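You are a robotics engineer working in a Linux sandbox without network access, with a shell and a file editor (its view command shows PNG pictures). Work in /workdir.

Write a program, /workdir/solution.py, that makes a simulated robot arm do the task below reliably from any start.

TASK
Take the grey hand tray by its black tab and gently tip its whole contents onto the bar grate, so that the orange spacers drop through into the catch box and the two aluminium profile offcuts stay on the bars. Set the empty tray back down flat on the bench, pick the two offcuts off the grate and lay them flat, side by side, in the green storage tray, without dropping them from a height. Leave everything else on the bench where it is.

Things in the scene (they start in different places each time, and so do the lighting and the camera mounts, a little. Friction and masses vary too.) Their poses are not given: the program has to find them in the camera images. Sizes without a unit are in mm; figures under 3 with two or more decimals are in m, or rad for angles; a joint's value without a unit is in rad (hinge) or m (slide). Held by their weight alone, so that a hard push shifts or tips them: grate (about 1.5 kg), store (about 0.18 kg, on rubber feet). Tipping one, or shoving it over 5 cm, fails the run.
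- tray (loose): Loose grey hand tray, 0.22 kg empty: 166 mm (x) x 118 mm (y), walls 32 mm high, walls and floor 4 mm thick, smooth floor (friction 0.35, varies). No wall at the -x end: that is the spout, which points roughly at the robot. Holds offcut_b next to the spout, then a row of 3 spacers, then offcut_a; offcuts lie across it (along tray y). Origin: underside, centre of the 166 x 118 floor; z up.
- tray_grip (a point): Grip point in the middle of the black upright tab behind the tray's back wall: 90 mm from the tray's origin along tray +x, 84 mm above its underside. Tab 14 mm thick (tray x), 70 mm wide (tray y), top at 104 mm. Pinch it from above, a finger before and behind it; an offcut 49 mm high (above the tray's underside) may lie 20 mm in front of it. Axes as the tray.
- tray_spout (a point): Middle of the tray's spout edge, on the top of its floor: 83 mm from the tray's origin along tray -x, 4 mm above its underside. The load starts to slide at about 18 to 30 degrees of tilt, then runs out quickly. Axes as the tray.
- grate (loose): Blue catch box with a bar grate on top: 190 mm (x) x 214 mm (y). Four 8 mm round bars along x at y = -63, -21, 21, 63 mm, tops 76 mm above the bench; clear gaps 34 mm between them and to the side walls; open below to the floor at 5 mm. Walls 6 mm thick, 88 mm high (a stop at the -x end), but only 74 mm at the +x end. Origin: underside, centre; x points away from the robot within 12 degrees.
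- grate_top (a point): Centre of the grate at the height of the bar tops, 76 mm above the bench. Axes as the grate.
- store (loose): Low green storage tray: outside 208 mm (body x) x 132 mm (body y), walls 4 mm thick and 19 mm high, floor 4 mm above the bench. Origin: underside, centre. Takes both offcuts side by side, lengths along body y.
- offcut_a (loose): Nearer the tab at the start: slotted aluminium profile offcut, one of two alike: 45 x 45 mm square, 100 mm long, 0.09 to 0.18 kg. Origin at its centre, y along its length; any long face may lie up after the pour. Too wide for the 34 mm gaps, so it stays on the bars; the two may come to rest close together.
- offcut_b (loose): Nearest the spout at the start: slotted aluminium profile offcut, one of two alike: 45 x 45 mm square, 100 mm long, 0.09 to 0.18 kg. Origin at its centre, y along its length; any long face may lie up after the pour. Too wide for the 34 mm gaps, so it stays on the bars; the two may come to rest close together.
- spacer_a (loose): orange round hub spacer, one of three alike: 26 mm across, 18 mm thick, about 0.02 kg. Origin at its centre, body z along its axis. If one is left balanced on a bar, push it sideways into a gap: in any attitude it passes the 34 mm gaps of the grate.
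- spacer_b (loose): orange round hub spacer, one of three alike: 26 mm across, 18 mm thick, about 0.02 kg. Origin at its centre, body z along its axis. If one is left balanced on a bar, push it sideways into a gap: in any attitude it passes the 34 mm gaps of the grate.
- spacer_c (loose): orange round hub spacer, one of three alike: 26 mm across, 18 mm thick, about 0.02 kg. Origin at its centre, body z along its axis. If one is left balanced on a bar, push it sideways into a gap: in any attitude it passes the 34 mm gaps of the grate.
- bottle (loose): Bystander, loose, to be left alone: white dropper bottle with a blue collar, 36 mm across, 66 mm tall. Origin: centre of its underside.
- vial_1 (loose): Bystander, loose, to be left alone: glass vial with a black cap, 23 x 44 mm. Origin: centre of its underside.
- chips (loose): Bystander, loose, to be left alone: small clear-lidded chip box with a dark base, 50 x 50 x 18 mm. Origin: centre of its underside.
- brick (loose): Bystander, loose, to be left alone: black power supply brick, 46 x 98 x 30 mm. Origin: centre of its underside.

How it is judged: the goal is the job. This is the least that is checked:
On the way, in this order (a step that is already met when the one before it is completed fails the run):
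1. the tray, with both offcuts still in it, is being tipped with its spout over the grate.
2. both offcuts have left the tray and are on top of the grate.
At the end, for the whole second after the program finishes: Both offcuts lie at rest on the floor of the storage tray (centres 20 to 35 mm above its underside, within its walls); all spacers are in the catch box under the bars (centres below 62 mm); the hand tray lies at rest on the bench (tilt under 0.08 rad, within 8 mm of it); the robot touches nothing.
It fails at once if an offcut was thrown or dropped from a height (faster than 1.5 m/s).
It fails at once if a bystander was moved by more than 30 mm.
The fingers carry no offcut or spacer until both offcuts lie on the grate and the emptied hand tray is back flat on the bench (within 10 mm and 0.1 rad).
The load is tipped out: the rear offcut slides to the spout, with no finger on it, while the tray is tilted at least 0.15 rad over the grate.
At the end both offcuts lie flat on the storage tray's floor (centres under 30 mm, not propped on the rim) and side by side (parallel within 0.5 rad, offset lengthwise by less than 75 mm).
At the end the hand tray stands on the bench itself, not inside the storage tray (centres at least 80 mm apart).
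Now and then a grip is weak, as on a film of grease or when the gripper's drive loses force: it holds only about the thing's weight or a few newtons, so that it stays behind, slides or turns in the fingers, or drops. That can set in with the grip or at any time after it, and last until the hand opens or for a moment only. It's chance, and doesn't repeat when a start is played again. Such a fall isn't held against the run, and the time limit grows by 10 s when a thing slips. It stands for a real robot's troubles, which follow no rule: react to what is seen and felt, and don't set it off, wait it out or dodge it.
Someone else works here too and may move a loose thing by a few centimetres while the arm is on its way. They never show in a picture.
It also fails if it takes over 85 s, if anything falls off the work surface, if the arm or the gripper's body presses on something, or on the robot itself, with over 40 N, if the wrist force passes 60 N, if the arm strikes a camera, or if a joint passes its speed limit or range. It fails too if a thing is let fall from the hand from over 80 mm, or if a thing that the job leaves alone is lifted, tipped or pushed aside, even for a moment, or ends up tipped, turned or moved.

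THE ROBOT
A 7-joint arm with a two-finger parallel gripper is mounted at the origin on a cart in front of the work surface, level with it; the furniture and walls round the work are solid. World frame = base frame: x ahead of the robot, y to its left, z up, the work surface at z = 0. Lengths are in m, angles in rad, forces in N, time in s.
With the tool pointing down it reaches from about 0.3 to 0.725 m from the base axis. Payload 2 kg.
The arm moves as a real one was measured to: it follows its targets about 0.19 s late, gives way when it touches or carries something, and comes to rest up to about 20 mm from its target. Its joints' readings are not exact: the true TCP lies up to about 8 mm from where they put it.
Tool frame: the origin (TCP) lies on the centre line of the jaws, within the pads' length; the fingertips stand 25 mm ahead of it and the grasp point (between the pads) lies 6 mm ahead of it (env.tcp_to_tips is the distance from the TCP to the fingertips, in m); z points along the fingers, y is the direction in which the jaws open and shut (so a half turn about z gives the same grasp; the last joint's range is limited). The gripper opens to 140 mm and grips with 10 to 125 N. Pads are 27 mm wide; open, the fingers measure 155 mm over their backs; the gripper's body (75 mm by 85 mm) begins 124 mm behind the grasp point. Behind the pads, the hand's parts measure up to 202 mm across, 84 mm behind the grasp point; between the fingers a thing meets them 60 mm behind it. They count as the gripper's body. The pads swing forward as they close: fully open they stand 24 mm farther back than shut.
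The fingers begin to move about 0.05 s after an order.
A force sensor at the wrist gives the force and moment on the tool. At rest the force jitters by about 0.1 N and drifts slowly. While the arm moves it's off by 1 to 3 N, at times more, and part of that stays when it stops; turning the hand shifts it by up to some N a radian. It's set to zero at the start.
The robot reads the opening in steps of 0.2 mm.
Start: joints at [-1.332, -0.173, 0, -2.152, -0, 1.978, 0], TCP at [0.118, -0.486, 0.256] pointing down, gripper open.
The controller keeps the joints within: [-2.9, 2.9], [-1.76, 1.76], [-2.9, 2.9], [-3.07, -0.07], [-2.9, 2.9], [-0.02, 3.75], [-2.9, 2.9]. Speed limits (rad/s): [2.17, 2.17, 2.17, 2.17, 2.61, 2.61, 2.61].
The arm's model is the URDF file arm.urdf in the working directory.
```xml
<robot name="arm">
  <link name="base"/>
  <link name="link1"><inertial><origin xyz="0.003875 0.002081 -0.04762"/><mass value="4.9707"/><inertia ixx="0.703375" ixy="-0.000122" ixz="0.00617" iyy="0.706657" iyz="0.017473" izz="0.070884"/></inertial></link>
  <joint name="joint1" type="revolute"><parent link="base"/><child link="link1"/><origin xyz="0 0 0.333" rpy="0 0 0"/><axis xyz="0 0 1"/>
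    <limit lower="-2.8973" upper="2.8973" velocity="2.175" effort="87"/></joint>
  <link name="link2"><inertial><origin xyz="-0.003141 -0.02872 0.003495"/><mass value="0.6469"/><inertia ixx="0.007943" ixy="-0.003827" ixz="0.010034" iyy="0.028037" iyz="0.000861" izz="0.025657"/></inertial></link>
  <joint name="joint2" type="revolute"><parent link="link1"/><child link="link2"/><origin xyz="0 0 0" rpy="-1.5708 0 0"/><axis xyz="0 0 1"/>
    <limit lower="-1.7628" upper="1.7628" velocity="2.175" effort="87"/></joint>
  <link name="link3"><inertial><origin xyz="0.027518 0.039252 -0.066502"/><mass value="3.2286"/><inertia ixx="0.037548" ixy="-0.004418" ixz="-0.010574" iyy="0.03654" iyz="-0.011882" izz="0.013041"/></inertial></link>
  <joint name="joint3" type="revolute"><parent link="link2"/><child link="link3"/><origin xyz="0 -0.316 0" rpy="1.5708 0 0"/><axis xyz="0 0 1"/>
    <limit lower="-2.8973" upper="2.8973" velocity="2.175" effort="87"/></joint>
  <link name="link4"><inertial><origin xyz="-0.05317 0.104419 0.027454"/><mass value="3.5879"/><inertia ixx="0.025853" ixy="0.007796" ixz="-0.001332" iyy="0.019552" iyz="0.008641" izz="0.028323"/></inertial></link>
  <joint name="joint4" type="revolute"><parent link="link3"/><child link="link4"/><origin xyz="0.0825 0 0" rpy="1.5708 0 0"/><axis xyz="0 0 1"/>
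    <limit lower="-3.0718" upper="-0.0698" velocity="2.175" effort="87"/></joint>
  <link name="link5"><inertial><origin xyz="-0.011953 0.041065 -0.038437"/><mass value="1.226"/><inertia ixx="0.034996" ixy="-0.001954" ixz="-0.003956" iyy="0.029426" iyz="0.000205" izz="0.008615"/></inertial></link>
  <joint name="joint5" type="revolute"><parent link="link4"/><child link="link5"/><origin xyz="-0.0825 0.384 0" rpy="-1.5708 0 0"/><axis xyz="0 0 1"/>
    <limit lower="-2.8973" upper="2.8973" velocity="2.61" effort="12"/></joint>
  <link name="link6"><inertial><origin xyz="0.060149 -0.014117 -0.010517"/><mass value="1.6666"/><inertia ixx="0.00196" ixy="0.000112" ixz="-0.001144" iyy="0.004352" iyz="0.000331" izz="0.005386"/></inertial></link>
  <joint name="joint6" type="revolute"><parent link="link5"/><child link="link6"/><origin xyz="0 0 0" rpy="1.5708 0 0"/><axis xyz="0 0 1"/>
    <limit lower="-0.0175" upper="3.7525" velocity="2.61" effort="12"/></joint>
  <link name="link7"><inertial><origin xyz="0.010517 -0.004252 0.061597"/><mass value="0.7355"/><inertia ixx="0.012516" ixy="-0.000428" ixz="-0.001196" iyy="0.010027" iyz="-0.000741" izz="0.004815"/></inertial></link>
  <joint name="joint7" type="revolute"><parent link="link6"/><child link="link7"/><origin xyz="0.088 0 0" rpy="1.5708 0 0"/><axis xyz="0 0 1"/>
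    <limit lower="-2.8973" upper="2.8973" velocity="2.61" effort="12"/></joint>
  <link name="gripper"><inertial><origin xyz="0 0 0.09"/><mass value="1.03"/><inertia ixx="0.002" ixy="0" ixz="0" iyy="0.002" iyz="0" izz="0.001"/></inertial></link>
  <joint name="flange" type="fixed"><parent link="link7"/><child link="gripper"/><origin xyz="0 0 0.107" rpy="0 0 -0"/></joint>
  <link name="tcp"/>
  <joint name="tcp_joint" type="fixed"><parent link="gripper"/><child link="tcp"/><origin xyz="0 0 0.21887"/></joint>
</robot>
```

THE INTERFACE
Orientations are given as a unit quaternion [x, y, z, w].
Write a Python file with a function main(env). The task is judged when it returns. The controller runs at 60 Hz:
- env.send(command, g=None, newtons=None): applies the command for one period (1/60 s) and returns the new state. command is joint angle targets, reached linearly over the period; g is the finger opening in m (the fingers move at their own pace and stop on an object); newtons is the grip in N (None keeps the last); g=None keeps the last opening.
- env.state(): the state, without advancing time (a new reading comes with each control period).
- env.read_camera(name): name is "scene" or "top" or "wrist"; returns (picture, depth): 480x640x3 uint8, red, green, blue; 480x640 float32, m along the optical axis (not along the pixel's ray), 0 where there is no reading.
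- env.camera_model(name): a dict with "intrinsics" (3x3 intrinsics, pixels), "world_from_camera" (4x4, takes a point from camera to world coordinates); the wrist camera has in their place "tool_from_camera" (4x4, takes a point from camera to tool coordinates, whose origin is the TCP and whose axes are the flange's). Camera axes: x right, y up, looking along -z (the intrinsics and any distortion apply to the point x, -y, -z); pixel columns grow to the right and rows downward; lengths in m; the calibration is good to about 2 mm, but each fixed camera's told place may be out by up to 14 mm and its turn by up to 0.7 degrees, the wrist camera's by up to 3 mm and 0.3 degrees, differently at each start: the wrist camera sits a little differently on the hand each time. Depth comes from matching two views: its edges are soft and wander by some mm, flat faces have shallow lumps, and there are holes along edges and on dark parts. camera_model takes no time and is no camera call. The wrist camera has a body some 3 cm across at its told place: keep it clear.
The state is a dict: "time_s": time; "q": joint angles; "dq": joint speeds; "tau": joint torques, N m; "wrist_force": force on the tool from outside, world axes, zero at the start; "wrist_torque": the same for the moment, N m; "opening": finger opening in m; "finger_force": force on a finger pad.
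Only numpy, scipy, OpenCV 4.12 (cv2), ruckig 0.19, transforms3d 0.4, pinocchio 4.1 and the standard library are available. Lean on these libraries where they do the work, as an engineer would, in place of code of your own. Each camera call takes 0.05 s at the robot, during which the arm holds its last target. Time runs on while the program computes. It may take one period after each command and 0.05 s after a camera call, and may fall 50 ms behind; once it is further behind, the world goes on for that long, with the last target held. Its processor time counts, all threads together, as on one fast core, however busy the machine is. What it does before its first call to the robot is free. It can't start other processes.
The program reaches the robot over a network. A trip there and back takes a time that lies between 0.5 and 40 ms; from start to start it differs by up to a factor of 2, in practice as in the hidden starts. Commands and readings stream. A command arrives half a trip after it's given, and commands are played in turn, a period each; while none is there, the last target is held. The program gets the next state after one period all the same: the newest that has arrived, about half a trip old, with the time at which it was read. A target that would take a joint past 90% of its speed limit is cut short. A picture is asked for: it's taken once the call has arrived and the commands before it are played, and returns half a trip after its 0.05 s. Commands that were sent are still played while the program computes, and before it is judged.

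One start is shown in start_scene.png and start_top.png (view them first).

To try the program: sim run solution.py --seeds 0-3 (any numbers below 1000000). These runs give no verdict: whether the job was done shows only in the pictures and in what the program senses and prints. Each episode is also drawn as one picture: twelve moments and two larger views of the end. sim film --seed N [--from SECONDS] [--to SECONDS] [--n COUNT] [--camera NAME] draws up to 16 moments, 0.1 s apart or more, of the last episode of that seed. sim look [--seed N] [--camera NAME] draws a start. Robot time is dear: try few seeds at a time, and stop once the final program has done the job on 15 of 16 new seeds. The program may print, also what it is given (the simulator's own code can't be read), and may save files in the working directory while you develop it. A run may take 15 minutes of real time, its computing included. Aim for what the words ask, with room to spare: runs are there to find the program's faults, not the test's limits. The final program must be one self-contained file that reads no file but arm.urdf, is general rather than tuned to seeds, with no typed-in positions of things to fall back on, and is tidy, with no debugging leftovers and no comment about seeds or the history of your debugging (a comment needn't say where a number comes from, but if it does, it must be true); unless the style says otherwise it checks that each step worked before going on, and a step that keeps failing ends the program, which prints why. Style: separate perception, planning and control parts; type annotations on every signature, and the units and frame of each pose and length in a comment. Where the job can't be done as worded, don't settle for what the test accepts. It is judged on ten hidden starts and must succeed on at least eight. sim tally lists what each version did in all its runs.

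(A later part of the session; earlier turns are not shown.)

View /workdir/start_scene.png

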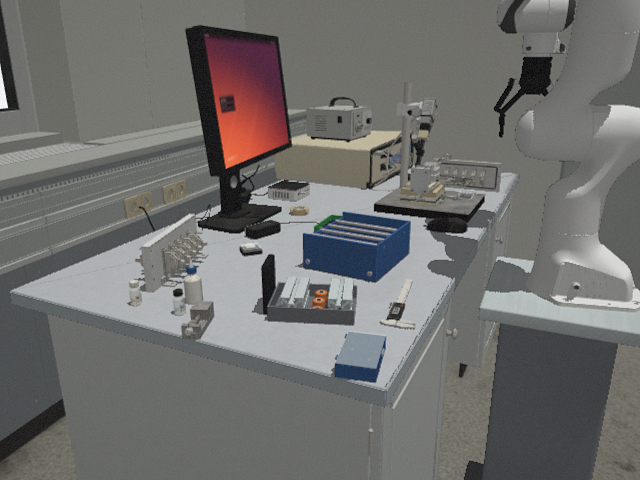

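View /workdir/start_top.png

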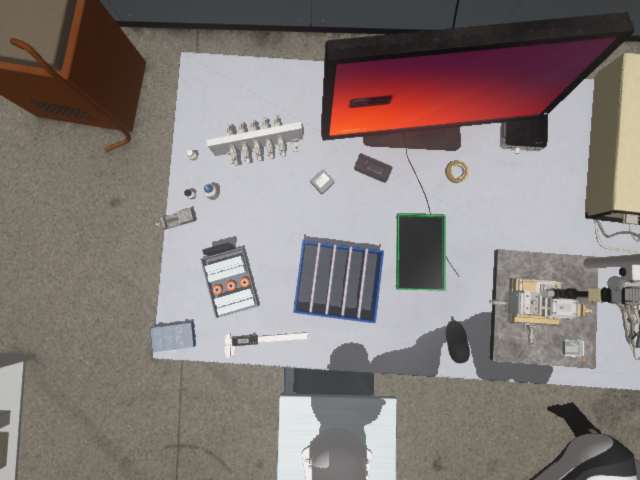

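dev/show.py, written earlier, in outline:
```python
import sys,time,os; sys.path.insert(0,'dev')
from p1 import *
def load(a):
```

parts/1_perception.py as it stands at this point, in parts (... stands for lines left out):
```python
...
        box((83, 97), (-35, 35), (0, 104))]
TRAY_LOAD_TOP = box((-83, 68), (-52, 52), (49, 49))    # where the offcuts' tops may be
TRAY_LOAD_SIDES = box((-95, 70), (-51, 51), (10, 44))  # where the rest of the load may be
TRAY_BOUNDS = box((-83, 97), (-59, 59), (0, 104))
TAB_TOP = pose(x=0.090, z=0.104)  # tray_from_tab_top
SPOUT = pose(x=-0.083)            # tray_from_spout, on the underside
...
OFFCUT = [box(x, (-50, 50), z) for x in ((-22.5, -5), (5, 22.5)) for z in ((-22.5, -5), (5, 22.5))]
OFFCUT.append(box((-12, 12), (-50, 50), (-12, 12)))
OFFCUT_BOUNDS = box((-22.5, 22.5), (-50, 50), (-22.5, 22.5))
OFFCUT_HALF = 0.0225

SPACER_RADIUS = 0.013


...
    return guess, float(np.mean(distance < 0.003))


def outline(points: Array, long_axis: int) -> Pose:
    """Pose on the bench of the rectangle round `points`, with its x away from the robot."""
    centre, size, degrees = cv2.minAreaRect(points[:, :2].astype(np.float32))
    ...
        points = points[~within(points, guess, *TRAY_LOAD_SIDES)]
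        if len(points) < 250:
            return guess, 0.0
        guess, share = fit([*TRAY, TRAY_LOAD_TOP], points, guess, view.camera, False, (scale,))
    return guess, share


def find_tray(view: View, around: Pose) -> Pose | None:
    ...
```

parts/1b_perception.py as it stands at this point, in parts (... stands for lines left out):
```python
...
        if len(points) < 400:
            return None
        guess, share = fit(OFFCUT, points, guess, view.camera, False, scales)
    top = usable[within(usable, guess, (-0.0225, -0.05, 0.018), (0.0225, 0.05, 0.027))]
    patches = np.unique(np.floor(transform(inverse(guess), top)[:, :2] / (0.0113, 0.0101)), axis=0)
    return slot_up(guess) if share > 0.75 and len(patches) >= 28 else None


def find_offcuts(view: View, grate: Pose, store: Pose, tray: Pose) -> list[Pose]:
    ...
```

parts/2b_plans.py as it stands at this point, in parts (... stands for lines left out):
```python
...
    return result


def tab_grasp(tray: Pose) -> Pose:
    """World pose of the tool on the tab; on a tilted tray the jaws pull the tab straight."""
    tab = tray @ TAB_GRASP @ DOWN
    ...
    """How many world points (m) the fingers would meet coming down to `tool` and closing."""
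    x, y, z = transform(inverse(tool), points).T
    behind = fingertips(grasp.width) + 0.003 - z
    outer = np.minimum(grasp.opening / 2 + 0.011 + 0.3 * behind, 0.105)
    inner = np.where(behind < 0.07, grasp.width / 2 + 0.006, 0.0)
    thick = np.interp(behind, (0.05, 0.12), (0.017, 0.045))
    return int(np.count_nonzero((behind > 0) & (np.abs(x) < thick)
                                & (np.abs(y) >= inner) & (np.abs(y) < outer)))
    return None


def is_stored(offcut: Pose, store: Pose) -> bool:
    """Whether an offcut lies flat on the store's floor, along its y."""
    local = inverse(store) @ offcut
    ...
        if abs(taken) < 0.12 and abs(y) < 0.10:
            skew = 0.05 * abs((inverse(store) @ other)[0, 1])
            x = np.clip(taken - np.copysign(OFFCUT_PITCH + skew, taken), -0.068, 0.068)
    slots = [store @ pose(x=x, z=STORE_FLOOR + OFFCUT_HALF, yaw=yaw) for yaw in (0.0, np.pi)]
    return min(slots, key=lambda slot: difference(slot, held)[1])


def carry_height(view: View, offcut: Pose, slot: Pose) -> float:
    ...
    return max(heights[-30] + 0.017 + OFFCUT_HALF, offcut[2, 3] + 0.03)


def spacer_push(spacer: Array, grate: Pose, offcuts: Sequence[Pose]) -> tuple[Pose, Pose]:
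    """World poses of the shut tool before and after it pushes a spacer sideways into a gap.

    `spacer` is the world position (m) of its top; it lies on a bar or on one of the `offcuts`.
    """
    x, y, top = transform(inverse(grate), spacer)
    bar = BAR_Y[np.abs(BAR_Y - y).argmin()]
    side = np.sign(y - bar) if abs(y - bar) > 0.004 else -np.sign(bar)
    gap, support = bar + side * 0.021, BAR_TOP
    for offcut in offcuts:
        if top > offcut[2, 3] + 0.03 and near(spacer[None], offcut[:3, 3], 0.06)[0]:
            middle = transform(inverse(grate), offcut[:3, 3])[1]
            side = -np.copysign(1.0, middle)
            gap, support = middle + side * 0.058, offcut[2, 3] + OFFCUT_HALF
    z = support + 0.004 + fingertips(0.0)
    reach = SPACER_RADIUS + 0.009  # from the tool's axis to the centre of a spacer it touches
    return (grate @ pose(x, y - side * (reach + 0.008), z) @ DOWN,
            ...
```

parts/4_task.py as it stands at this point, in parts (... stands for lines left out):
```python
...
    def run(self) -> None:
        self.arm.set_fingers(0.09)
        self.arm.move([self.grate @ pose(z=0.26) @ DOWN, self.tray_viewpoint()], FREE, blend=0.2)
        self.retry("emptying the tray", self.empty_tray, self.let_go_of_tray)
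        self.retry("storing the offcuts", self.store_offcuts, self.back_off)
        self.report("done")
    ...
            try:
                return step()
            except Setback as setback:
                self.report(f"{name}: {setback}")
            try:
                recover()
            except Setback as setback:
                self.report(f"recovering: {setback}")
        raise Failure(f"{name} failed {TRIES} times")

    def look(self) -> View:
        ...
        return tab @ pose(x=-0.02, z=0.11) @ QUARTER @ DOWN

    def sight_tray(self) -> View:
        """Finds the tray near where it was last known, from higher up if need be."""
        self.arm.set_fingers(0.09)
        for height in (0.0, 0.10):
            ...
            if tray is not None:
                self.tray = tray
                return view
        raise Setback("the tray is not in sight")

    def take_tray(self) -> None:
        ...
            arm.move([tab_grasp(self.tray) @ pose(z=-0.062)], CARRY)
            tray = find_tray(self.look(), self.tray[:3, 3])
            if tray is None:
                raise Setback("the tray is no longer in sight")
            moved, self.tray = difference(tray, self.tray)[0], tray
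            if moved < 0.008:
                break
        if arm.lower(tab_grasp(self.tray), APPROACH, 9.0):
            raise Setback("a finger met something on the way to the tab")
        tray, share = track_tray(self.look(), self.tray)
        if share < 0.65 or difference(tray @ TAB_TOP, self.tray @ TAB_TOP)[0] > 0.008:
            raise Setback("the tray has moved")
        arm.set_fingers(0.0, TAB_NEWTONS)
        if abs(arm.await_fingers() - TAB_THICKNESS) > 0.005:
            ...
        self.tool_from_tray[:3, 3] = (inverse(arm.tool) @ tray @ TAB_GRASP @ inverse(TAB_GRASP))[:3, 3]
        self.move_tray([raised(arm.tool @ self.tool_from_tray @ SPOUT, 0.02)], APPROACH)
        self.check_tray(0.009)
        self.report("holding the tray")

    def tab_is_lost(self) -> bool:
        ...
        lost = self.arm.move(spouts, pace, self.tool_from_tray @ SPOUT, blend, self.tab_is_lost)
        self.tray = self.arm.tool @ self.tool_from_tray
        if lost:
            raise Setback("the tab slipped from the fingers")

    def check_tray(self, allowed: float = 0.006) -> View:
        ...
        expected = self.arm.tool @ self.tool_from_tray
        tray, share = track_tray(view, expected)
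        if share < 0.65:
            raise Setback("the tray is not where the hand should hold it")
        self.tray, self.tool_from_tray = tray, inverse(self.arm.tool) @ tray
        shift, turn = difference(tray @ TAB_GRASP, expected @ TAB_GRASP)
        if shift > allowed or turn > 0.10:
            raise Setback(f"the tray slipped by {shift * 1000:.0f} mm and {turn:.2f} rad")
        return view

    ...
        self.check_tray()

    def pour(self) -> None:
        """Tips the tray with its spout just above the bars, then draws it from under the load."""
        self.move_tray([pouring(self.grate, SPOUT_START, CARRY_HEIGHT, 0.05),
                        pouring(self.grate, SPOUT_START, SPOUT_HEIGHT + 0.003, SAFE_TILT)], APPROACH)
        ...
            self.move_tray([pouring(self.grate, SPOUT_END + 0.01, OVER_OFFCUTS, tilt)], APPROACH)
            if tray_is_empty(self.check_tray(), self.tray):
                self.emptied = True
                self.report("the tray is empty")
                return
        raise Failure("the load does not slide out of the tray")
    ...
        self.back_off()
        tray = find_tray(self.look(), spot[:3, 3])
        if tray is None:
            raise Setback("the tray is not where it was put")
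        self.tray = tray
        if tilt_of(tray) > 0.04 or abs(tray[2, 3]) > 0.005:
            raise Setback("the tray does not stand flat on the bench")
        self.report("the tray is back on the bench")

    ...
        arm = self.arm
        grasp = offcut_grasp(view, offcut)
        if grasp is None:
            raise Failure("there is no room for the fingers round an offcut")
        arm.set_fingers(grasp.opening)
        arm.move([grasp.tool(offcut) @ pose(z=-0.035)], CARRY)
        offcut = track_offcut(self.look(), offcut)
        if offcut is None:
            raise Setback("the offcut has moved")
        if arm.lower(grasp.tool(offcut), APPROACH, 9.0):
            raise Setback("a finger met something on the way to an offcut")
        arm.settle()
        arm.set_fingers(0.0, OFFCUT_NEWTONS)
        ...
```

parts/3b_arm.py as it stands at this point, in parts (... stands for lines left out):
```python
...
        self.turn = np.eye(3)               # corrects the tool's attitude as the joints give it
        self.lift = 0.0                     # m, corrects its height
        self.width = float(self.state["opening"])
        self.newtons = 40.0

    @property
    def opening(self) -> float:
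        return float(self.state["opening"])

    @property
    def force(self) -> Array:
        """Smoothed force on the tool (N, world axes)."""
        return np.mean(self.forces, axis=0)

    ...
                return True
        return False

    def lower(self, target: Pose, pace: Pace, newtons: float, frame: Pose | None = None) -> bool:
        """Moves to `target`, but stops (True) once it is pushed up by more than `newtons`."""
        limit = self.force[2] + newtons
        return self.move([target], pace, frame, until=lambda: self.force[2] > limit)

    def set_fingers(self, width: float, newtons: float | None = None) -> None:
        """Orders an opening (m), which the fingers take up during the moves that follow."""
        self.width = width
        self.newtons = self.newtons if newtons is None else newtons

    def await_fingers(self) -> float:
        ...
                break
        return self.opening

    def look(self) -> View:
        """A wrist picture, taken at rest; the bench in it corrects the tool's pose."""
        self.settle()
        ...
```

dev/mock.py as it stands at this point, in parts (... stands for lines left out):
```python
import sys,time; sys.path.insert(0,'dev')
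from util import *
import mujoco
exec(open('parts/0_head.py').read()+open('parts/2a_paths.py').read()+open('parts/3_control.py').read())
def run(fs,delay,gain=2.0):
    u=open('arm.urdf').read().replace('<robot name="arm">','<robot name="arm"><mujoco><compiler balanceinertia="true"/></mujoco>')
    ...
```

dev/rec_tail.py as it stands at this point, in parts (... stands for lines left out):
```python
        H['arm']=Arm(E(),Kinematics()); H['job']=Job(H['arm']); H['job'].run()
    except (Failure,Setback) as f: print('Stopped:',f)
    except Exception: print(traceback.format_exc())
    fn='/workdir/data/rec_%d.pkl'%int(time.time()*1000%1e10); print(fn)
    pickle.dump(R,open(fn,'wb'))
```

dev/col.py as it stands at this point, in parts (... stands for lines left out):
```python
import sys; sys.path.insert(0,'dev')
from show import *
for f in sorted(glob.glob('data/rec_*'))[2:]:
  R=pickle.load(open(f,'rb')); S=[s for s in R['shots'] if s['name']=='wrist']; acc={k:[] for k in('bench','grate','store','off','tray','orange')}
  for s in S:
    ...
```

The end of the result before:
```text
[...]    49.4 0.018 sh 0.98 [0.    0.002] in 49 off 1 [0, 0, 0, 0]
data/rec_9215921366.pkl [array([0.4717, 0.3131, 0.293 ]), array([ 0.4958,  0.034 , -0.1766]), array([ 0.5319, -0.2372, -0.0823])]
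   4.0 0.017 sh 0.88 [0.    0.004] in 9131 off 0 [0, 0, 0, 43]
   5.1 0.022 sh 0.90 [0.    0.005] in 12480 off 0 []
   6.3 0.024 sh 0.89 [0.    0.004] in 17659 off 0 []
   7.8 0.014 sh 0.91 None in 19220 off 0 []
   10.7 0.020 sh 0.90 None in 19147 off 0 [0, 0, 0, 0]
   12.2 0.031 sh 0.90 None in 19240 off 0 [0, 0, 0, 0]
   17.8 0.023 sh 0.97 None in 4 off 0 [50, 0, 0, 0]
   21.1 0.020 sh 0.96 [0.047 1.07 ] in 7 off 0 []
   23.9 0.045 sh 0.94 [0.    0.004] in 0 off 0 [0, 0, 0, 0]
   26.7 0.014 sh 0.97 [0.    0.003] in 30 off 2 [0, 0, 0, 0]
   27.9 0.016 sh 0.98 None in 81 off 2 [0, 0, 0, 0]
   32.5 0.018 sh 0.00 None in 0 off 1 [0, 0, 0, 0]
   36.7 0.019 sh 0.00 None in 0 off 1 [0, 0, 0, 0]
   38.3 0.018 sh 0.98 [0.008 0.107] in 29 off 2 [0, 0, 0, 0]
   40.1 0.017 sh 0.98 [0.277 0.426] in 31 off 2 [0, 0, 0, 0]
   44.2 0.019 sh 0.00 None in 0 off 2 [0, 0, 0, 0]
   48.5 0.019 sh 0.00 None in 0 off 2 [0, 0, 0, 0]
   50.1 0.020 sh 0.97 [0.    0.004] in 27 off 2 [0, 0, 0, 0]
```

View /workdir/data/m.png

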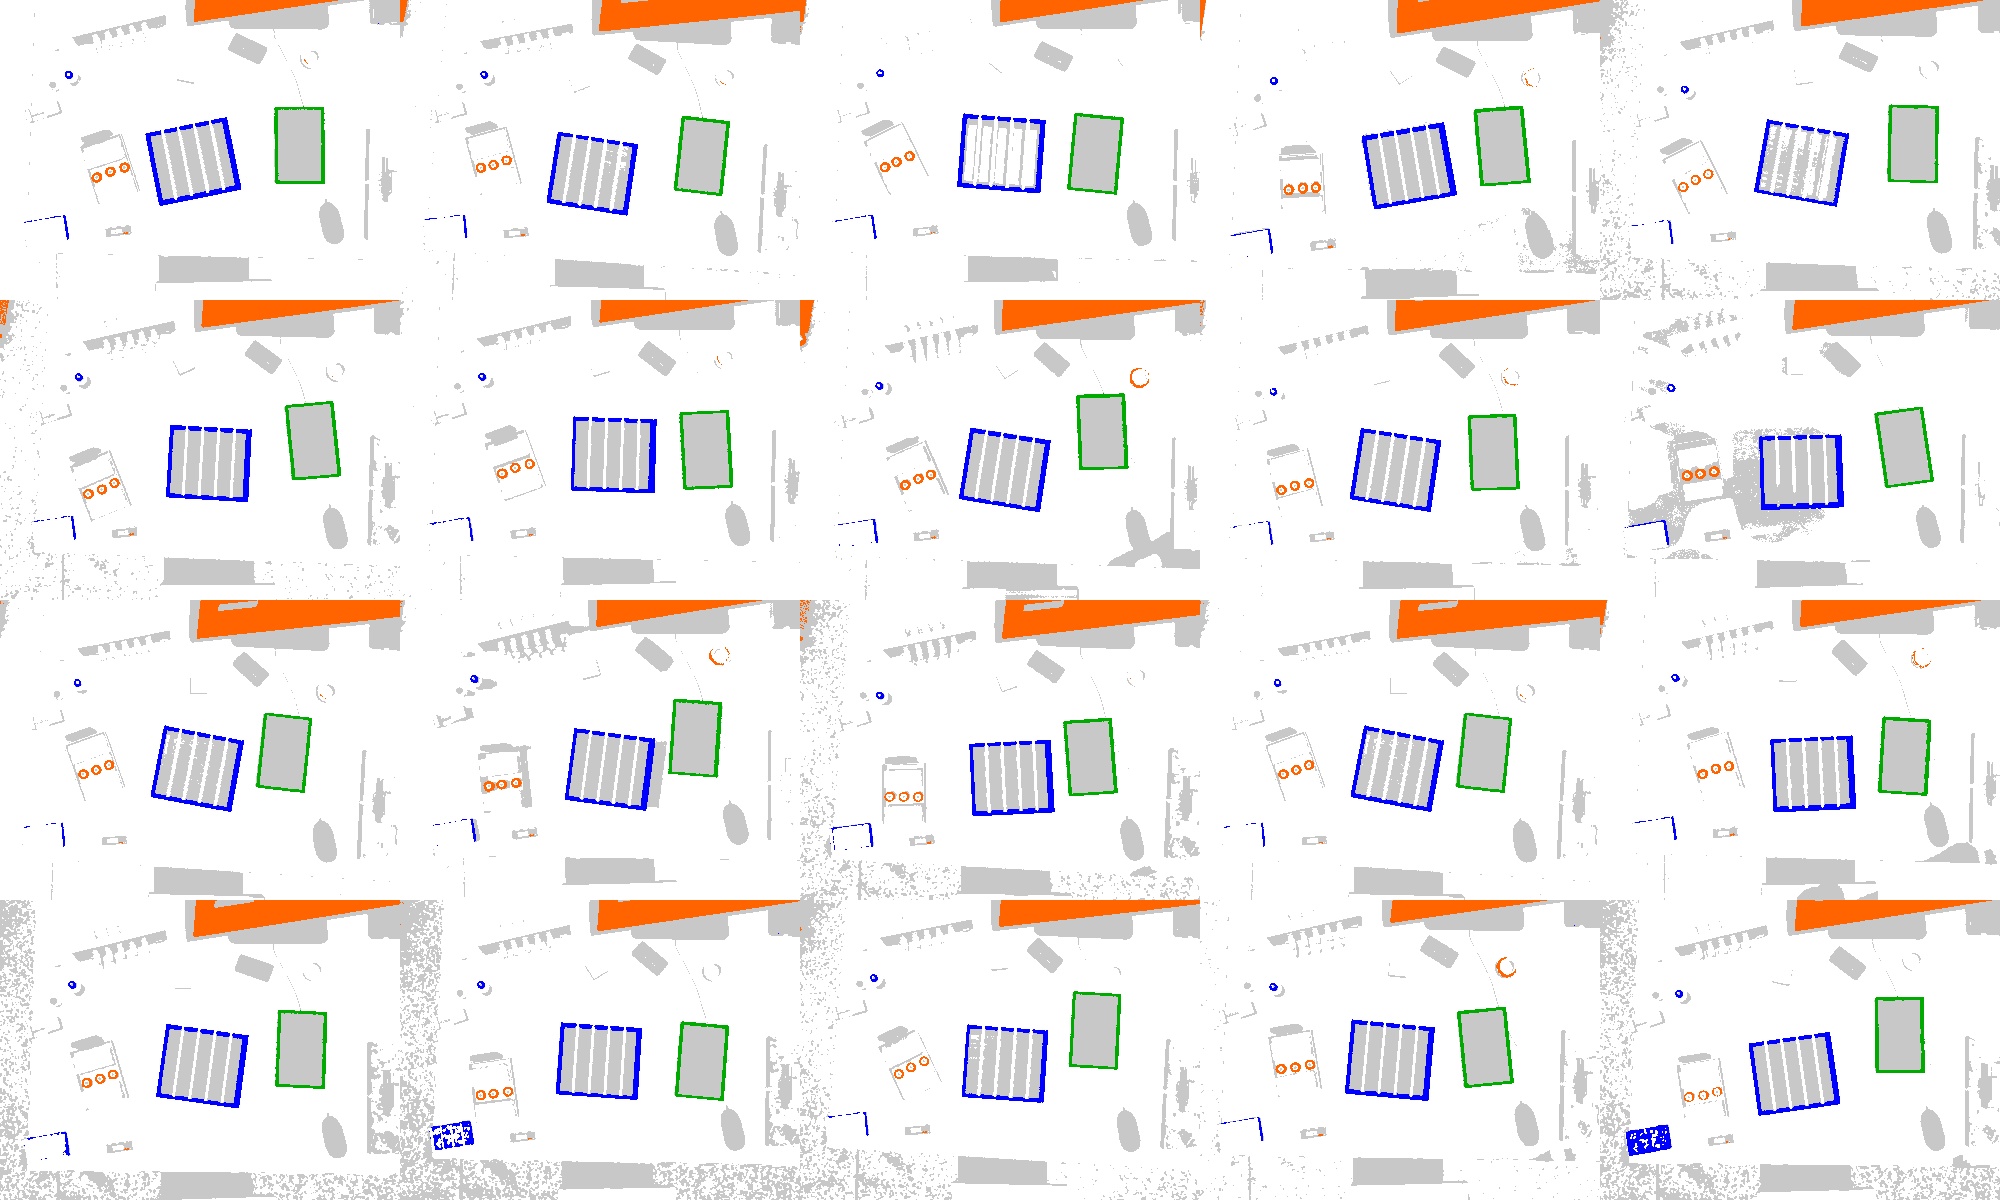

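```bash
cd /workdir; python - <<'E'
def sub(p,a,b):
    s=open(p).read(); assert a in s,(p,a); open(p,'w').write(s.replace(a,b))
p='parts/1_perception.py'
sub(p,'''[*TRAY, TRAY_LOAD_TOP], points, guess, view.camera, False, (scale,))
    return guess, share
''','''[*TRAY, TRAY_LOAD_TOP], points, guess, view.camera, False, (scale,))
    return guess, share if coverage(usable, guess, TRAY_FLOOR_SPACE) > 0.55 else 0.0
''')
sub(p,'''TRAY_BOUNDS = box''','''TRAY_FLOOR_SPACE = box((-83, 79), (-55, 55), (0, 53))  # the floor and whatever lies on it
TRAY_BOUNDS = box''')
sub(p,'''def outline(''','''def coverage(points: Array, frame: Pose, corners: Array) -> float:
    """Share of the 1 cm patches of a box (m, in `frame`), seen along z, that hold world points."""
    local = transform(inverse(frame), points[within(points, frame, *corners)])
    patches = np.round((corners[1, :2] - corners[0, :2]) / 0.01).astype(int)
    counts = np.histogram2d(local[:, 0], local[:, 1], patches, corners[:, :2].T)[0]
    return float(np.mean(counts > 0))


def outline(''')
p='parts/1b_perception.py'
sub(p,'''    top = usable[within(usable, guess, (-0.0225, -0.05, 0.018), (0.0225, 0.05, 0.027))]
    patches = np.unique(np.floor(transform(inverse(guess), top)[:, :2] / (0.0113, 0.0101)), axis=0)
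    return slot_up(guess) if share > 0.75 and len(patches) >= 28 else None
''','''    whole = coverage(usable, guess, OFFCUT_TOP) > 0.7
    return slot_up(guess) if share > GOOD_FIT and whole else None
''')
sub('parts/1_perception.py','''OFFCUT_HALF =''','''OFFCUT_TOP = box((-22, 22), (-50, 50), (18, 27))
OFFCUT_HALF =''')
s=open(p).read()
s+='''def spacers_in_box(view: View, grate: Pose) -> int:
    """How many spacers can be seen under the bars."""
    orange = view.points[view.orange]
    points = thinned(orange[within(orange, grate, (-0.09, -0.102, 0.0), (0.09, 0.102, 0.055))], 900)
    count = 0
    while len(points) > 15:
        crowd = cKDTree(points).query_ball_point(points, 1.2 * SPACER_RADIUS, return_length=True)
        if crowd.max() < 15:
            break
        centre = points[crowd == crowd.max()].mean(axis=0)
        points = points[np.linalg.norm(points - centre, axis=1) > 1.5 * SPACER_RADIUS]
        count += 1
        if count == SPACERS:
            break
    return count


'''
open(p,'w').write(s)
sub('parts/1_perception.py','SPACER_RADIUS = 0.013','SPACERS = 3\nSPACER_RADIUS = 0.013')
p='parts/2b_plans.py'
sub(p,'''    outer = np.minimum(grasp.opening / 2 + 0.011 + 0.3 * behind, 0.105)
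''','''    outer = grasp.opening / 2 + np.interp(behind, (0.055, 0.07), (0.013, 0.036))
''')
sub(p,'''np.interp(behind, (0.05, 0.12), (0.017, 0.045))''','''np.interp(behind, (0.10, 0.14), (0.017, 0.045))''')
sub(p,'''def tab_grasp(''','''def tray_viewpoint(tray: Pose) -> Pose:
    """World pose of the tool from which the wrist camera sees a tray that is, or fell from, here."""
    tab = at_height(upright(tray), min(tray[2, 3], BAR_TOP)) @ TAB_TOP
    tool = tab @ pose(x=-0.02, z=0.11) @ QUARTER @ DOWN
    tool[:2, 3] *= min(1.0, 0.64 / np.linalg.norm(tool[:2, 3]))  # within easy reach
    return tool


def tab_grasp(''')
sub(p,'''    z = support + 0.004''','''    x = max(x, -0.071)  # the pads stay clear of the stop
    z = support + 0.004''')
E
cat > parts/4_task.py <<'E'
# ======================================================================================
# The task
# ======================================================================================

TRIES = 5
TAB_NEWTONS = 120.0
OFFCUT_NEWTONS = 80.0
WEAK_ON_TAB = 25.0     # N on a pad, below which the loaded tray may prise the fingers apart
WEAK_ON_OFFCUT = 6.0   # N


class Scene:
    """What is known of the bench (world poses), kept up to date by every wrist picture."""

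    def __init__(self, arm: Arm) -> None:
        self.arm = arm
        self.tray, self.grate, self.store = survey(arm.look_from_above())
        self.grate_seen = self.store_seen = False  # in the last picture

    def look(self) -> View:
        view = self.arm.look()
        grate, store = locate_grate(view, self.grate), locate_store(view, self.store)
        self.grate_seen, self.store_seen = grate is not None, store is not None
        self.grate = self.grate if grate is None else grate
        self.store = self.store if store is None else store
        return view

    def look_from(self, tool: Pose, opening: float) -> View:
        """Rises, crosses to the world pose `tool` with the fingers at `opening` (m), and looks."""
        self.arm.set_fingers(opening)
        here = self.arm.tool
        self.arm.move([at_height(here, max(here[2, 3], tool[2, 3] - 0.03)), tool], FREE, blend=0.04)
        return self.look()

    def look_down_on(self, frame: Pose, height: float) -> tuple[View, list[Pose]]:
        """Looks at a world pose with the TCP `height` (m) above it; also finds the offcuts."""
        view = self.look_from(frame @ pose(x=0.01, z=height) @ DOWN, 0.14)
        return view, find_offcuts(view, self.grate, self.store, self.tray)


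def report(arm: Arm, message: str) -> None:
    print(f"{arm.state['time_s']:5.1f} s  {message}")


def retry(arm: Arm, name: str, step: Callable[[], None], recover: Callable[[], None]) -> None:
    """Runs `step`, and after each setback `recover` and `step` again, TRIES times at most."""
    for _ in range(TRIES):
        try:
            return step()
        except Setback as setback:
            report(arm, f"{name}: {setback}")
        try:
            recover()
        except Setback as setback:
            report(arm, f"recovering: {setback}")
    raise Failure(f"{name} failed {TRIES} times")


class TrayStage:
    """Takes the tray, tips it out over the grate and sets it back on the bench."""

    def __init__(self, arm: Arm, scene: Scene) -> None:
        self.arm, self.scene = arm, scene
        self.home: Pose | None = None       # where the tray stood at first
        self.obstacles = np.zeros((0, 3))   # world points (m) of what stands round that place
        self.refuge = scene.tray @ SPOUT    # where to rest the spout if the grip fails
        self.tool_from_tray = inverse(TAB_GRASP)
        self.tipped = False                 # part of the load may be on the grate

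    def run(self) -> None:
        self.arm.set_fingers(0.09)
        self.arm.move([self.scene.grate @ pose(z=0.26) @ DOWN, tray_viewpoint(self.scene.tray)],
                      FREE, blend=0.2)
        retry(self.arm, "emptying the tray", self.attempt, self.let_go)
        report(self.arm, "the empty tray is back on the bench")

    def attempt(self) -> None:
        view = self.sight()
        loaded = not (self.tipped and tray_is_empty(view, self.scene.tray))
        if not loaded and stands_on_bench(self.scene.tray, self.scene.store):
            return
        self.take()
        if loaded:
            self.carry_to_grate()
            self.pour()
        self.put_back()

    def sight(self) -> View:
        """Finds the tray near where it was last known, from higher up if need be."""
        scene = self.scene
        for height in (0.0, 0.10):
            view = scene.look_from(raised(tray_viewpoint(scene.tray), height), 0.09)
            tray = find_tray(view, scene.tray)
            if tray is not None:
                break
        else:
            raise Setback("the tray is not in sight")
        scene.tray = tray
        if self.home is None:
            self.home = at_height(upright(tray), 0.0)
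            own = within(view.points, tray, TRAY_BOUNDS[0] - 0.015, TRAY_BOUNDS[1] + 0.015)
            self.obstacles = thinned(view.points[~own & ~view.blue & (view.height > 0.005)], 6000)
        return view

    def take(self) -> None:
        """Pinches the tab and lifts it a little, checking before each advance that it is there."""
        arm, scene = self.arm, self.scene
        arm.set_fingers(0.056)
        for _ in range(3):
            arm.move([tab_grasp(scene.tray) @ pose(z=-0.062)], CARRY)
            tray = find_tray(scene.look(), scene.tray)
            if tray is None:
                raise Setback("the tray is no longer in sight")
            moved, scene.tray = difference(tray @ TAB_TOP, scene.tray @ TAB_TOP)[0], tray
            if moved < 0.008:
                break
        if arm.lower([tab_grasp(scene.tray)], APPROACH, 9.0):
            raise Setback("a finger met something on the way to the tab")
        tray, share = fit_tray(scene.look(), scene.tray)
        if share < GOOD_FIT or difference(tray @ TAB_TOP, scene.tray @ TAB_TOP)[0] > 0.008:
            raise Setback("the tray has moved")
        arm.grip(TAB_THICKNESS, TAB_NEWTONS)
        x, _, z = (inverse(arm.tool) @ tray @ TAB_GRASP)[:3, 3]
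        self.tool_from_tray = pose(x, 0.0, z) @ inverse(TAB_GRASP)  # the jaws centre and square it
        self.refuge = arm.tool @ self.tool_from_tray @ SPOUT
        self.move([raised(self.refuge, 0.02)], APPROACH, give_up=self.grip_is_weak)
        self.check(creep=0.007)
        report(arm, "holding the tray")

    def grip_is_weak(self) -> bool:
        return self.arm.pad_force < WEAK_ON_TAB or self.arm.opening > TAB_THICKNESS + 0.005

    def move(self, spouts: Sequence[Pose], pace: Pace, blend: float = 0.02,
             give_up: Callable[[], bool] = lambda: False) -> None:
        """Takes the spout through world poses, unless the tab is lost or `give_up` holds."""
        arm = self.arm
        stopped = arm.move(spouts, pace, self.tool_from_tray @ SPOUT, blend,
                           lambda: not arm.is_holding or give_up())
        self.scene.tray = arm.tool @ self.tool_from_tray
        if stopped:
            raise Setback("the grip on the tab is weak" if arm.is_holding
                          else "the tab slipped from the fingers")

    def check(self, creep: float = np.inf) -> View:
        """Measures how the tray hangs in the hand; its tab may have crept by `creep` (m)."""
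        view = self.scene.look()
        expected = self.arm.tool @ self.tool_from_tray
        for sag in (0.0, -0.2, -0.4):
            tray, share = fit_tray(view, expected @ TAB_GRASP @ pose(roll=-sag) @ inverse(TAB_GRASP))
            if share > GOOD_FIT and self.arm.is_holding:
                break
        else:
            raise Setback("the tray is not where the hand should hold it")
        self.scene.tray, self.tool_from_tray = tray, inverse(self.arm.tool) @ tray
        shift, turn = difference(tray @ TAB_GRASP, expected @ TAB_GRASP)
        if max(shift, 0.07 * turn) > creep:
            raise Setback(f"the tray slipped by {shift * 1000:.0f} mm and {turn:.2f} rad")
        return view

    @property
    def spout_start(self) -> float:
        """Grate x (m) of the spout as tipping begins, short of any offcut already on the bars."""
        return SPOUT_START + (2 * OFFCUT_HALF if self.tipped else 0.0)

    def carry_to_grate(self) -> None:
        """A grip that weakens is renewed where the tray came from, or on the grate once there."""
        scene, start = self.scene, self.arm.tool[:3, 3]
        height = OVER_OFFCUTS if self.tipped else CARRY_HEIGHT
        self.move([at_height(upright(scene.tray @ SPOUT), height),
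                   pouring(scene.grate, self.spout_start, height, 0.0)], CARRY, 0.012,
                  lambda: self.grip_is_weak() and near(self.arm.tool[None, :3, 3], start, 0.02)[0])
        try:
            self.check(creep=np.inf if self.tipped else 0.007)
            if not scene.grate_seen:
                raise Setback("the grate does not show under the tray")
        finally:
            if scene.grate_seen and not self.tipped:
                self.refuge = pouring(scene.grate, SPOUT_START - 0.03, BAR_TOP, 0.0)

    def pour(self) -> None:
        """Tips the tray with its spout just above the bars, then draws it from under the load."""
        scene, start = self.scene, self.spout_start
        self.move([pouring(scene.grate, start, CARRY_HEIGHT, 0.05),
                   pouring(scene.grate, start, SPOUT_HEIGHT + 0.003, SAFE_TILT)], APPROACH)
        self.check()
        self.tipped = True
        for tilt in (POUR_TILT, POUR_TILT + 0.15):
            self.move([pouring(scene.grate, start, SPOUT_HEIGHT, SAFE_TILT + 0.03),
                       pouring(scene.grate, start + 0.01, SPOUT_HEIGHT, tilt - 0.06),
                       pouring(scene.grate, SPOUT_END, SPOUT_HEIGHT, tilt)], POUR, 0.005)
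            self.move([pouring(scene.grate, SPOUT_END + 0.01, OVER_OFFCUTS, tilt)], APPROACH)
            self.refuge = self.home @ SPOUT
            if tray_is_empty(self.check(), scene.tray):
                report(self.arm, "the tray is empty")
                return
            start = SPOUT_END - 0.01
        raise Setback("part of the load is still in the tray")

    def put_back(self) -> None:
        arm, scene = self.arm, self.scene
        spot = self.refuge = tray_spot(self.home, self.obstacles, scene.grate) @ SPOUT
        self.move([at_height(scene.tray @ SPOUT, OVER_OFFCUTS), at_height(spot, OVER_OFFCUTS),
                   raised(spot, 0.02)], CARRY, 0.025)
        self.check()
        arm.lower([raised(spot, -0.003)], TOUCH, 6.0, self.tool_from_tray @ SPOUT)
        arm.release()
        tray = find_tray(scene.look(), scene.tray)
        if tray is None:
            raise Setback("the tray is not where it was put")
        scene.tray = tray
        if not stands_on_bench(tray, scene.store):
            raise Setback("the tray does not stand flat on the bench")

    def let_go(self) -> None:
        """Rests a tray that is still in the hand on its refuge, and frees the hand."""
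        arm = self.arm
        if arm.is_holding:
            frame = self.tool_from_tray @ SPOUT
            spout = arm.tool @ frame
            path = [raised(self.refuge, 0.006)]
            if not near(spout[None, :3, 3], self.refuge[:3, 3], 0.05)[0]:
                path = [at_height(spout, OVER_OFFCUTS), at_height(self.refuge, OVER_OFFCUTS), *path]
            if not arm.lower(path, CARRY, 12.0, frame):
                arm.lower([raised(self.refuge, -0.004)], TOUCH, 9.0, frame)
            self.scene.tray = arm.tool @ self.tool_from_tray
        arm.release()


class OffcutStage:
    """Moves the offcuts to the store, and sees to it that the spacers are all in the box."""

    def __init__(self, arm: Arm, scene: Scene) -> None:
        self.arm, self.scene = arm, scene
        self.stored: list[Pose] = []  # store_from_offcut
        self.astray = False           # an offcut has left the grate but is not known to be stored
        self.tool_from_offcut = np.eye(4)

    def run(self) -> None:
        for count in (1, 2):
            if len(self.stored) < count:
                retry(self.arm, "storing an offcut", self.attempt, self.let_go)
        report(self.arm, "both offcuts lie in the store")
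        retry(self.arm, "clearing the bars", self.clear_bars, self.arm.release)

    def attempt(self) -> None:
        before = len(self.stored)
        view, offcut = self.choose()
        if offcut is not None:
            self.place(*self.take(view, offcut))
            self.inspect_store()
        if len(self.stored) <= before:
            raise Setback("the offcut is not where it should be")
        self.astray = False

    def inspect_store(self) -> tuple[View, list[Pose]]:
        """Notes which offcuts are stored, and returns any that lie astray in or near the store."""
        scene = self.scene
        view, offcuts = scene.look_down_on(scene.store, 0.19)
        self.stored = [inverse(scene.store) @ o for o in offcuts if is_stored(o, scene.store)]
        return view, [o for o in offcuts if not is_stored(o, scene.store) and o[2, 3] < BAR_TOP]

    def choose(self) -> tuple[View, Pose | None]:
        """The offcut to move next and a view of it; None if it turns out to be stored already."""
        scene, before = self.scene, len(self.stored)
        if self.astray:
            view, offcuts = self.inspect_store()
            if offcuts or len(self.stored) > before:
                return view, offcuts[0] if offcuts else None
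        between = pose(*(scene.grate[:3, 3] + scene.store[:3, 3]) / 2)
        for frame, height in ((scene.grate, 0.21), (between, 0.25), (between @ pose(0.07), 0.25)):
            view, offcuts = scene.look_down_on(frame, height)
            offcuts = [o for o in offcuts if not is_stored(o, scene.store)]
            for spacer in stranded_spacers(view, scene.grate):
                if carrier(spacer, offcuts) is not None:
                    self.push_spacer(spacer, offcuts)
                    raise Setback("a spacer lay on an offcut")
            graspable = [o for o in offcuts if offcut_grasp(view, o) is not None]
            if graspable:
                return view, max(graspable, key=lambda o: o[2, 3] + 0.1 * o[0, 3])
        raise Setback("no offcut with room for the fingers is in sight")

    def take(self, view: View, offcut: Pose) -> tuple[Pose, float]:
        """Grips an offcut; returns its world pose and the z (m) at which to carry it."""
        arm, scene = self.arm, self.scene
        grasp = offcut_grasp(view, offcut)
        if grasp is None:
            self.astray = False
            raise Setback("there is no room for the fingers round an offcut")
        height = carry_height(view, offcut, self.slot(offcut))
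        arm.set_fingers(grasp.opening)
        above = grasp.tool(offcut) @ pose(z=-0.035)
        arm.move([at_height(above, max(above[2, 3], min(arm.tool[2, 3], 0.145))), above], CARRY)
        seen = track_offcut(scene.look(), offcut)
        if seen is None or difference(seen, offcut)[0] > 0.008:
            raise Setback("the offcut has moved")
        offcut = same_way_round(seen, offcut)
        if arm.lower([grasp.tool(offcut)], APPROACH, 9.0):
            raise Setback("a finger met something on the way to an offcut")
        arm.settle()
        x, _, z = (inverse(arm.tool) @ offcut)[:3, 3]
        self.tool_from_offcut = inverse(grasp.tool(offcut)) @ offcut
        self.tool_from_offcut[:3, 3] = x, 0.0, z  # the jaws centre it
        arm.grip(grasp.width, OFFCUT_NEWTONS)
        return offcut, height

    def slot(self, offcut: Pose) -> Pose:
        store = self.scene.store
        return store_slot(store, offcut, [store @ other for other in self.stored])

    def place(self, offcut: Pose, height: float) -> None:
        """Carries the held offcut at z = `height` (m), and lowers it until the floor bears it."""
        arm, scene, start = self.arm, self.scene, self.arm.tool[:3, 3]

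        def failing() -> bool:
            can_return = near(arm.tool[None, :3, 3], start, 0.015)[0]
            return not arm.is_holding or (can_return and arm.pad_force < WEAK_ON_OFFCUT)

        slot = self.slot(offcut)
        stopped = arm.move([at_height(offcut, height), at_height(slot, height), raised(slot, 0.045)],
                           CARRY, self.tool_from_offcut, 0.012, failing)
        self.astray = self.astray or not near(arm.tool[None, :3, 3], start, 0.03)[0]
        if stopped:
            raise Setback("the grip on the offcut is weak" if arm.is_holding
                          else "the offcut slipped from the fingers")
        self.astray = True
        view = scene.look()
        offcut = arm.tool @ self.tool_from_offcut
        guesses = (offcut, raised(offcut, -0.012), offcut @ pose(pitch=0.4), offcut @ pose(pitch=-0.4))
        seen = next((o for o in (track_offcut(view, g) for g in guesses) if o is not None), None)
        if seen is None or not scene.store_seen:
            raise Setback("the offcut does not show in the hand above the store")
        self.tool_from_offcut = inverse(arm.tool) @ seen
        slot = self.slot(seen)
        if not arm.lower([raised(slot, 0.028), raised(slot, 0.008)], APPROACH, 9.0,
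                         self.tool_from_offcut):
            arm.lower([raised(slot, -0.002)], TOUCH, 5.0, self.tool_from_offcut)
        arm.release()

    def let_go(self) -> None:
        """Lowers an offcut that is still in the hand until something bears it; frees the hand."""
        arm = self.arm
        if arm.is_holding:
            offcut = arm.tool @ self.tool_from_offcut
            arm.lower([at_height(offcut, OFFCUT_HALF)], FEEL, 6.0, self.tool_from_offcut)
        arm.release()

    def clear_bars(self) -> None:
        scene = self.scene
        view, _ = scene.look_down_on(scene.grate, 0.21)
        stranded = stranded_spacers(view, scene.grate)
        if stranded:
            self.push_spacer(stranded[0], [])
            raise Setback("a spacer was left on a bar")
        count = spacers_in_box(view, scene.grate)
        if count < SPACERS:
            raise Failure(f"only {count} of the spacers can be seen in the catch box")

    def push_spacer(self, spacer: Array, offcuts: Sequence[Pose]) -> None:
        """Pushes the spacer whose top is at the world point `spacer` (m) into a gap."""
        arm = self.arm
        before, after = spacer_push(spacer, self.scene.grate, offcuts)
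        arm.set_fingers(0.002, 20.0)
        arm.move([raised(before, 0.04)], CARRY)
        if not arm.lower([before], FEEL, 5.0):
            arm.settle()
            arm.move([after], TOUCH)
            arm.hold(0.2)
        arm.move([raised(arm.tool, 0.03)], APPROACH)


def main(env: Any) -> None:
    arm = Arm(env, Kinematics())
    try:
        scene = Scene(arm)
        TrayStage(arm, scene).run()
        OffcutStage(arm, scene).run()
        report(arm, "done: all spacers are in the catch box")
    except (Failure, Setback) as failure:
        report(arm, f"stopped: {failure}")
E
python - <<'E'
def sub(p,a,b):
    s=open(p).read(); assert a in s,(p,a); open(p,'w').write(s.replace(a,b))
p='parts/3b_arm.py'
s=open(p).read()
a=s.index('    def lower('); b=s.index('    def set_fingers')
s=s[:a]+'''    def lower(self, waypoints: Sequence[Pose], pace: Pace, newtons: float,
              frame: Pose | None = None) -> bool:
        """Like `move`, but stops (True) once the hand is pushed up by more than `newtons`."""
        limit = self.force[2] + newtons
        return self.move(waypoints, pace, frame, until=lambda: self.force[2] > limit)

'''+s[b:]
s=s.replace('''        self.width = width
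        self.newtons = self''','''        self.width, self.gripped = width, None
        self.newtons = self''')
s=s.replace('''        self.newtons = 40.0
''','''        self.newtons = 40.0
        self.gripped: float | None = None   # m, width of the thing last gripped, until released
''')
s=s.replace('''    @property
    def force(self)''','''    @property
    def pad_force(self) -> float:
        """Force on a finger pad (N)."""
        return float(self.state["finger_force"])

    @property
    def is_holding(self) -> bool:
        """Whether the thing last gripped still keeps the fingers apart."""
        return self.gripped is not None and self.opening > self.gripped - 0.007

    @property
    def force(self)''')
s=s.replace('''    def look(self)''','''    def grip(self, width: float, newtons: float) -> None:
        """Shuts the fingers with `newtons` on a thing that should be `width` (m) across."""
        self.set_fingers(0.0, newtons)
        if abs(self.await_fingers() - width) > 0.005:
            raise Setback(f"the fingers shut to {self.opening * 1000:.0f} mm, "
                          f"not {width * 1000:.0f} mm")
        self.gripped = width

    def release(self) -> None:
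        """Opens the fingers a little and draws the hand back along its axis."""
        self.hold(0.15)
        self.set_fingers(min(0.14, self.opening + 0.025))
        self.await_fingers()
        self.move([self.tool @ pose(z=-0.06)], CARRY)

    def look(self)''')
open(p,'w').write(s)
sub('parts/2a_paths.py','TOUCH =','FEEL = Pace(0.06, 0.4, 0.4)\nTOUCH =')
p='parts/2b_plans.py'
sub(p,'''def is_stored(''','''def same_way_round(offcut: Pose, before: Pose) -> Pose:
    """Of the two equal poses of an offcut, half a turn apart, the one nearer to `before`."""
    return offcut if offcut[:3, 0] @ before[:3, 0] > 0 else offcut @ pose(yaw=np.pi)


def stands_on_bench(tray: Pose, store: Pose) -> bool:
    """Whether the tray stands flat on the bench itself."""
    return bool(tilt_of(tray) < 0.04 and abs(tray[2, 3]) < 0.004
                and difference(tray, store)[0] > 0.1)


def is_stored(''')
sub(p,'''    slots = [store @ pose(x=x, z=STORE_FLOOR + OFFCUT_HALF, yaw=yaw) for yaw in (0.0, np.pi)]
    return min(slots, key=lambda slot: difference(slot, held)[1])
''','''    return same_way_round(store @ pose(x=x, z=STORE_FLOOR + OFFCUT_HALF), held)
''')
sub(p,'''def spacer_push(''','''def carrier(spacer: Array, offcuts: Sequence[Pose]) -> Pose | None:
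    """The offcut, if any, that bears the spacer whose top is at the world point `spacer` (m)."""
    return next((offcut for offcut in offcuts
                 if within(spacer[None], offcut, (-0.025, -0.052, 0.03), (0.025, 0.052, 0.06))[0]),
                None)


def spacer_push(''')
sub(p,'''    for offcut in offcuts:
        if top > offcut[2, 3] + 0.03 and near(spacer[None], offcut[:3, 3], 0.06)[0]:
            middle = transform(inverse(grate), offcut[:3, 3])[1]
            side = -np.copysign(1.0, middle)
            gap, support = middle + side * 0.058, offcut[2, 3] + OFFCUT_HALF
''','''    offcut = carrier(spacer, offcuts)
    if offcut is not None:
        middle = transform(inverse(grate), offcut[:3, 3])[1]
        side = -np.copysign(1.0, middle)
        gap, support = middle + side * 0.058, offcut[2, 3] + OFFCUT_HALF
''')
sub(p,'x, y, top = transform','x, y, _ = transform')
E
cat > dev/rec_tail.py <<'E'


_main=main
def main(env):
    import pickle,time,traceback
    R=dict(log=[],shots=[],cams={n:env.camera_model(n) for n in('top','wrist')})
    H={}
    class E:
        def __getattr__(s,k): return getattr(env,k)
        def send(s,c,g=None,n=None):
            if 'fault' in globals(): g,n=fault(H,g,n)
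            st=env.send(c,g,n); R['log'].append((c,st,H['arm'].q if 'arm' in H else c,g)); return st
        def read_camera(s,n):
            r=env.read_camera(n); j=H.get('scene')
            R['shots'].append(dict(name=n,rgb=r[0],dep=r[1],st=env.state(),tool=H['arm'].tool,known=j and (j.grate,j.store,j.tray))); return r
    try:
        arm=H['arm']=Arm(E(),Kinematics()); sc=H['scene']=Scene(arm)
        H['tray']=TrayStage(arm,sc); H['tray'].run()
        if 'between' in globals(): between(H)
        H['off']=OffcutStage(arm,sc); H['off'].run(); report(arm,'done')
    except (Failure,Setback) as f: print('Stopped:',f)
    except Exception: print(traceback.format_exc())
    fn='/workdir/data/rec_%d.pkl'%int(time.time()*1000%1e10); print(fn)
    pickle.dump(R,open(fn,'wb'))
E
cat > dev/t3.py <<'E'
import sys; sys.path.insert(0,'dev')
from show import *
for f in sorted(glob.glob('data/rec_*'))[2:]:
  R=pickle.load(open(f,'rb')); print(f); o=[]
  for s in R['shots'][1:]:
    v=view(R,s); g,st,tr=s['known']; T,sh=fit_tray(v,tr); F=find_tray(v,tr); G=locate_grate(v,g); G=g if G is None else G
    O=find_offcuts(v,G,st,tr)
    print('  %.1f sh %.2f cov %.2f'%(s['st']['time_s'],sh,coverage(v.points[v.grey][::4],T,TRAY_FLOOR_SPACE)),None if F is None else np.round(difference(F,T),3),[round(coverage(v.points[v.grey],o,OFFCUT_TOP),2) for o in O],spacers_in_box(v,G),len(stranded_spacers(v,G)))
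E
python dev/t3.py
```

```text
data/rec_9215808377.pkl
  4.0 sh 0.85 cov 0.95 [0.    0.007] [] 0 0
  5.2 sh 0.87 cov 0.92 [0.001 0.006] [] 0 0
  6.3 sh 0.86 cov 0.86 [0.    0.003] [] 0 0
  7.9 sh 0.88 cov 0.85 None [] 0 0
  10.9 sh 0.88 cov 0.84 None [] 0 3
  12.4 sh 0.87 cov 0.86 None [] 0 3
  18.1 sh 0.98 cov 0.89 None [] 0 0
  21.6 sh 0.97 cov 0.91 None [] 0 0
  24.5 sh 0.96 cov 0.96 [0.    0.003] [] 0 0
  27.1 sh 0.97 cov 0.99 None [1.0, 1.0] 0 0
  28.2 sh 0.00 cov 0.36 None [1.0, 1.0] 0 0
  32.1 sh 0.00 cov 0.00 None [0.9] 1 0
  36.0 sh 0.00 cov 0.00 None [1.0] 3 0
  37.6 sh 0.97 cov 0.90 None [1.0] 1 0
  38.8 sh 0.00 cov 0.53 None [1.0] 0 0
  42.5 sh 0.00 cov 0.00 None [0.97, 0.97] 3 0
  46.8 sh 0.00 cov 0.00 None [1.0, 1.0] 3 0
  48.3 sh 0.97 cov 0.91 None [1.0] 3 0
data/rec_9215850876.pkl
  3.8 sh 0.86 cov 1.00 [0.002 0.018] [] 0 0
  5.1 sh 0.80 cov 1.00 [0.006 0.033] [] 0 0
data/rec_9215913033.pkl
  3.7 sh 0.86 cov 0.97 [0.001 0.005] [] 0 0
  4.8 sh 0.87 cov 0.92 [0.001 0.003] [] 0 0
  5.8 sh 0.90 cov 0.85 [0.    0.002] [] 0 0
  7.3 sh 0.89 cov 0.84 None [] 0 0
  10.0 sh 0.89 cov 0.84 None [] 0 3
  11.8 sh 0.89 cov 0.85 None [] 0 3
  17.7 sh 0.97 cov 0.90 None [] 3 0
  20.7 sh 0.97 cov 0.89 None [] 0 0
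  23.2 sh 0.95 cov 0.96 [0.    0.001] [] 2 0
  25.7 sh 0.97 cov 0.85 None [1.0, 1.0] 2 0
  26.9 sh 1.00 cov 0.75 None [1.0, 1.0] 2 0
  31.4 sh 0.00 cov 0.00 None [1.0] 0 0
  35.4 sh 0.00 cov 0.00 None [1.0] 3 0
  37.1 sh 0.98 cov 0.85 None [1.0, 1.0] 3 0
  38.3 sh 0.00 cov 0.32 None [1.0, 0.9] 3 0
  42.2 sh 0.00 cov 0.00 None [1.0, 0.97] 2 0
  46.4 sh 0.00 cov 0.00 None [1.0, 1.0] 3 0
  48.1 sh 0.97 cov 0.85 None [1.0, 1.0] 3 0
data/rec_9215920086.pkl
  4.0 sh 0.89 cov 0.97 [0.001 0.002] [] 0 0
  5.1 sh 0.86 cov 0.93 [0.    0.002] [] 0 0
  6.2 sh 0.90 cov 0.86 [0.    0.004] [] 0 0
  7.7 sh 0.90 cov 0.86 [0.016 0.237] [] 0 0
  10.7 sh 0.90 cov 0.86 None [] 0 2
  12.1 sh 0.87 cov 0.86 None [] 0 2
  17.8 sh 0.97 cov 0.90 None [] 3 0
  21.3 sh 0.96 cov 0.90 None [] 0 0
  24.0 sh 0.94 cov 0.95 [0.    0.002] [] 0 0
  26.5 sh 0.97 cov 1.00 [0.005 0.073] [1.0, 1.0] 3 0
  27.6 sh 0.00 cov 0.55 None [1.0, 1.0] 3 0
  32.2 sh 0.00 cov 0.00 None [0.9] 1 0
  36.3 sh 0.00 cov 0.00 None [1.0] 3 0
  38.0 sh 0.97 cov 1.00 [0.    0.005] [1.0] 3 0
  39.3 sh 0.98 cov 0.72 None [1.0] 3 0
  43.5 sh 0.00 cov 0.00 None [0.9, 0.97] 2 0
  47.7 sh 0.00 cov 0.00 None [1.0, 1.0] 3 0
  49.4 sh 0.98 cov 1.00 [0.    0.002] [1.0] 3 0
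data/rec_9215921366.pkl
  4.0 sh 0.88 cov 0.99 [0.    0.004] [] 0 0
  5.1 sh 0.90 cov 0.90 [0.    0.005] [] 0 0
  6.3 sh 0.89 cov 0.83 [0.    0.004] [] 0 0
  7.8 sh 0.91 cov 0.83 None [] 0 0
  10.7 sh 0.90 cov 0.84 None [] 0 3
  12.2 sh 0.90 cov 0.82 None [] 0 3
  17.8 sh 0.97 cov 0.88 None [] 2 0
  21.1 sh 0.96 cov 0.89 None [] 0 0
  23.9 sh 0.94 cov 0.93 [0.    0.004] [] 0 0
  26.7 sh 0.97 cov 1.00 [0.    0.003] [1.0, 1.0] 1 0
  27.9 sh 0.98 cov 0.84 None [1.0, 1.0] 1 0
  32.5 sh 0.00 cov 0.00 None [1.0] 0 0
  36.7 sh 0.00 cov 0.00 None [1.0] 3 0
  38.3 sh 0.98 cov 1.00 [0.008 0.107] [1.0, 0.75] 3 0
  40.1 sh 0.98 cov 0.94 None [1.0] 3 0
  44.2 sh 0.00 cov 0.00 None [0.9, 0.95] 1 0
  48.5 sh 0.00 cov 0.00 None [1.0, 1.0] 3 0
  50.1 sh 0.97 cov 1.00 [0.    0.004] [1.0, 0.72] 3 0
```

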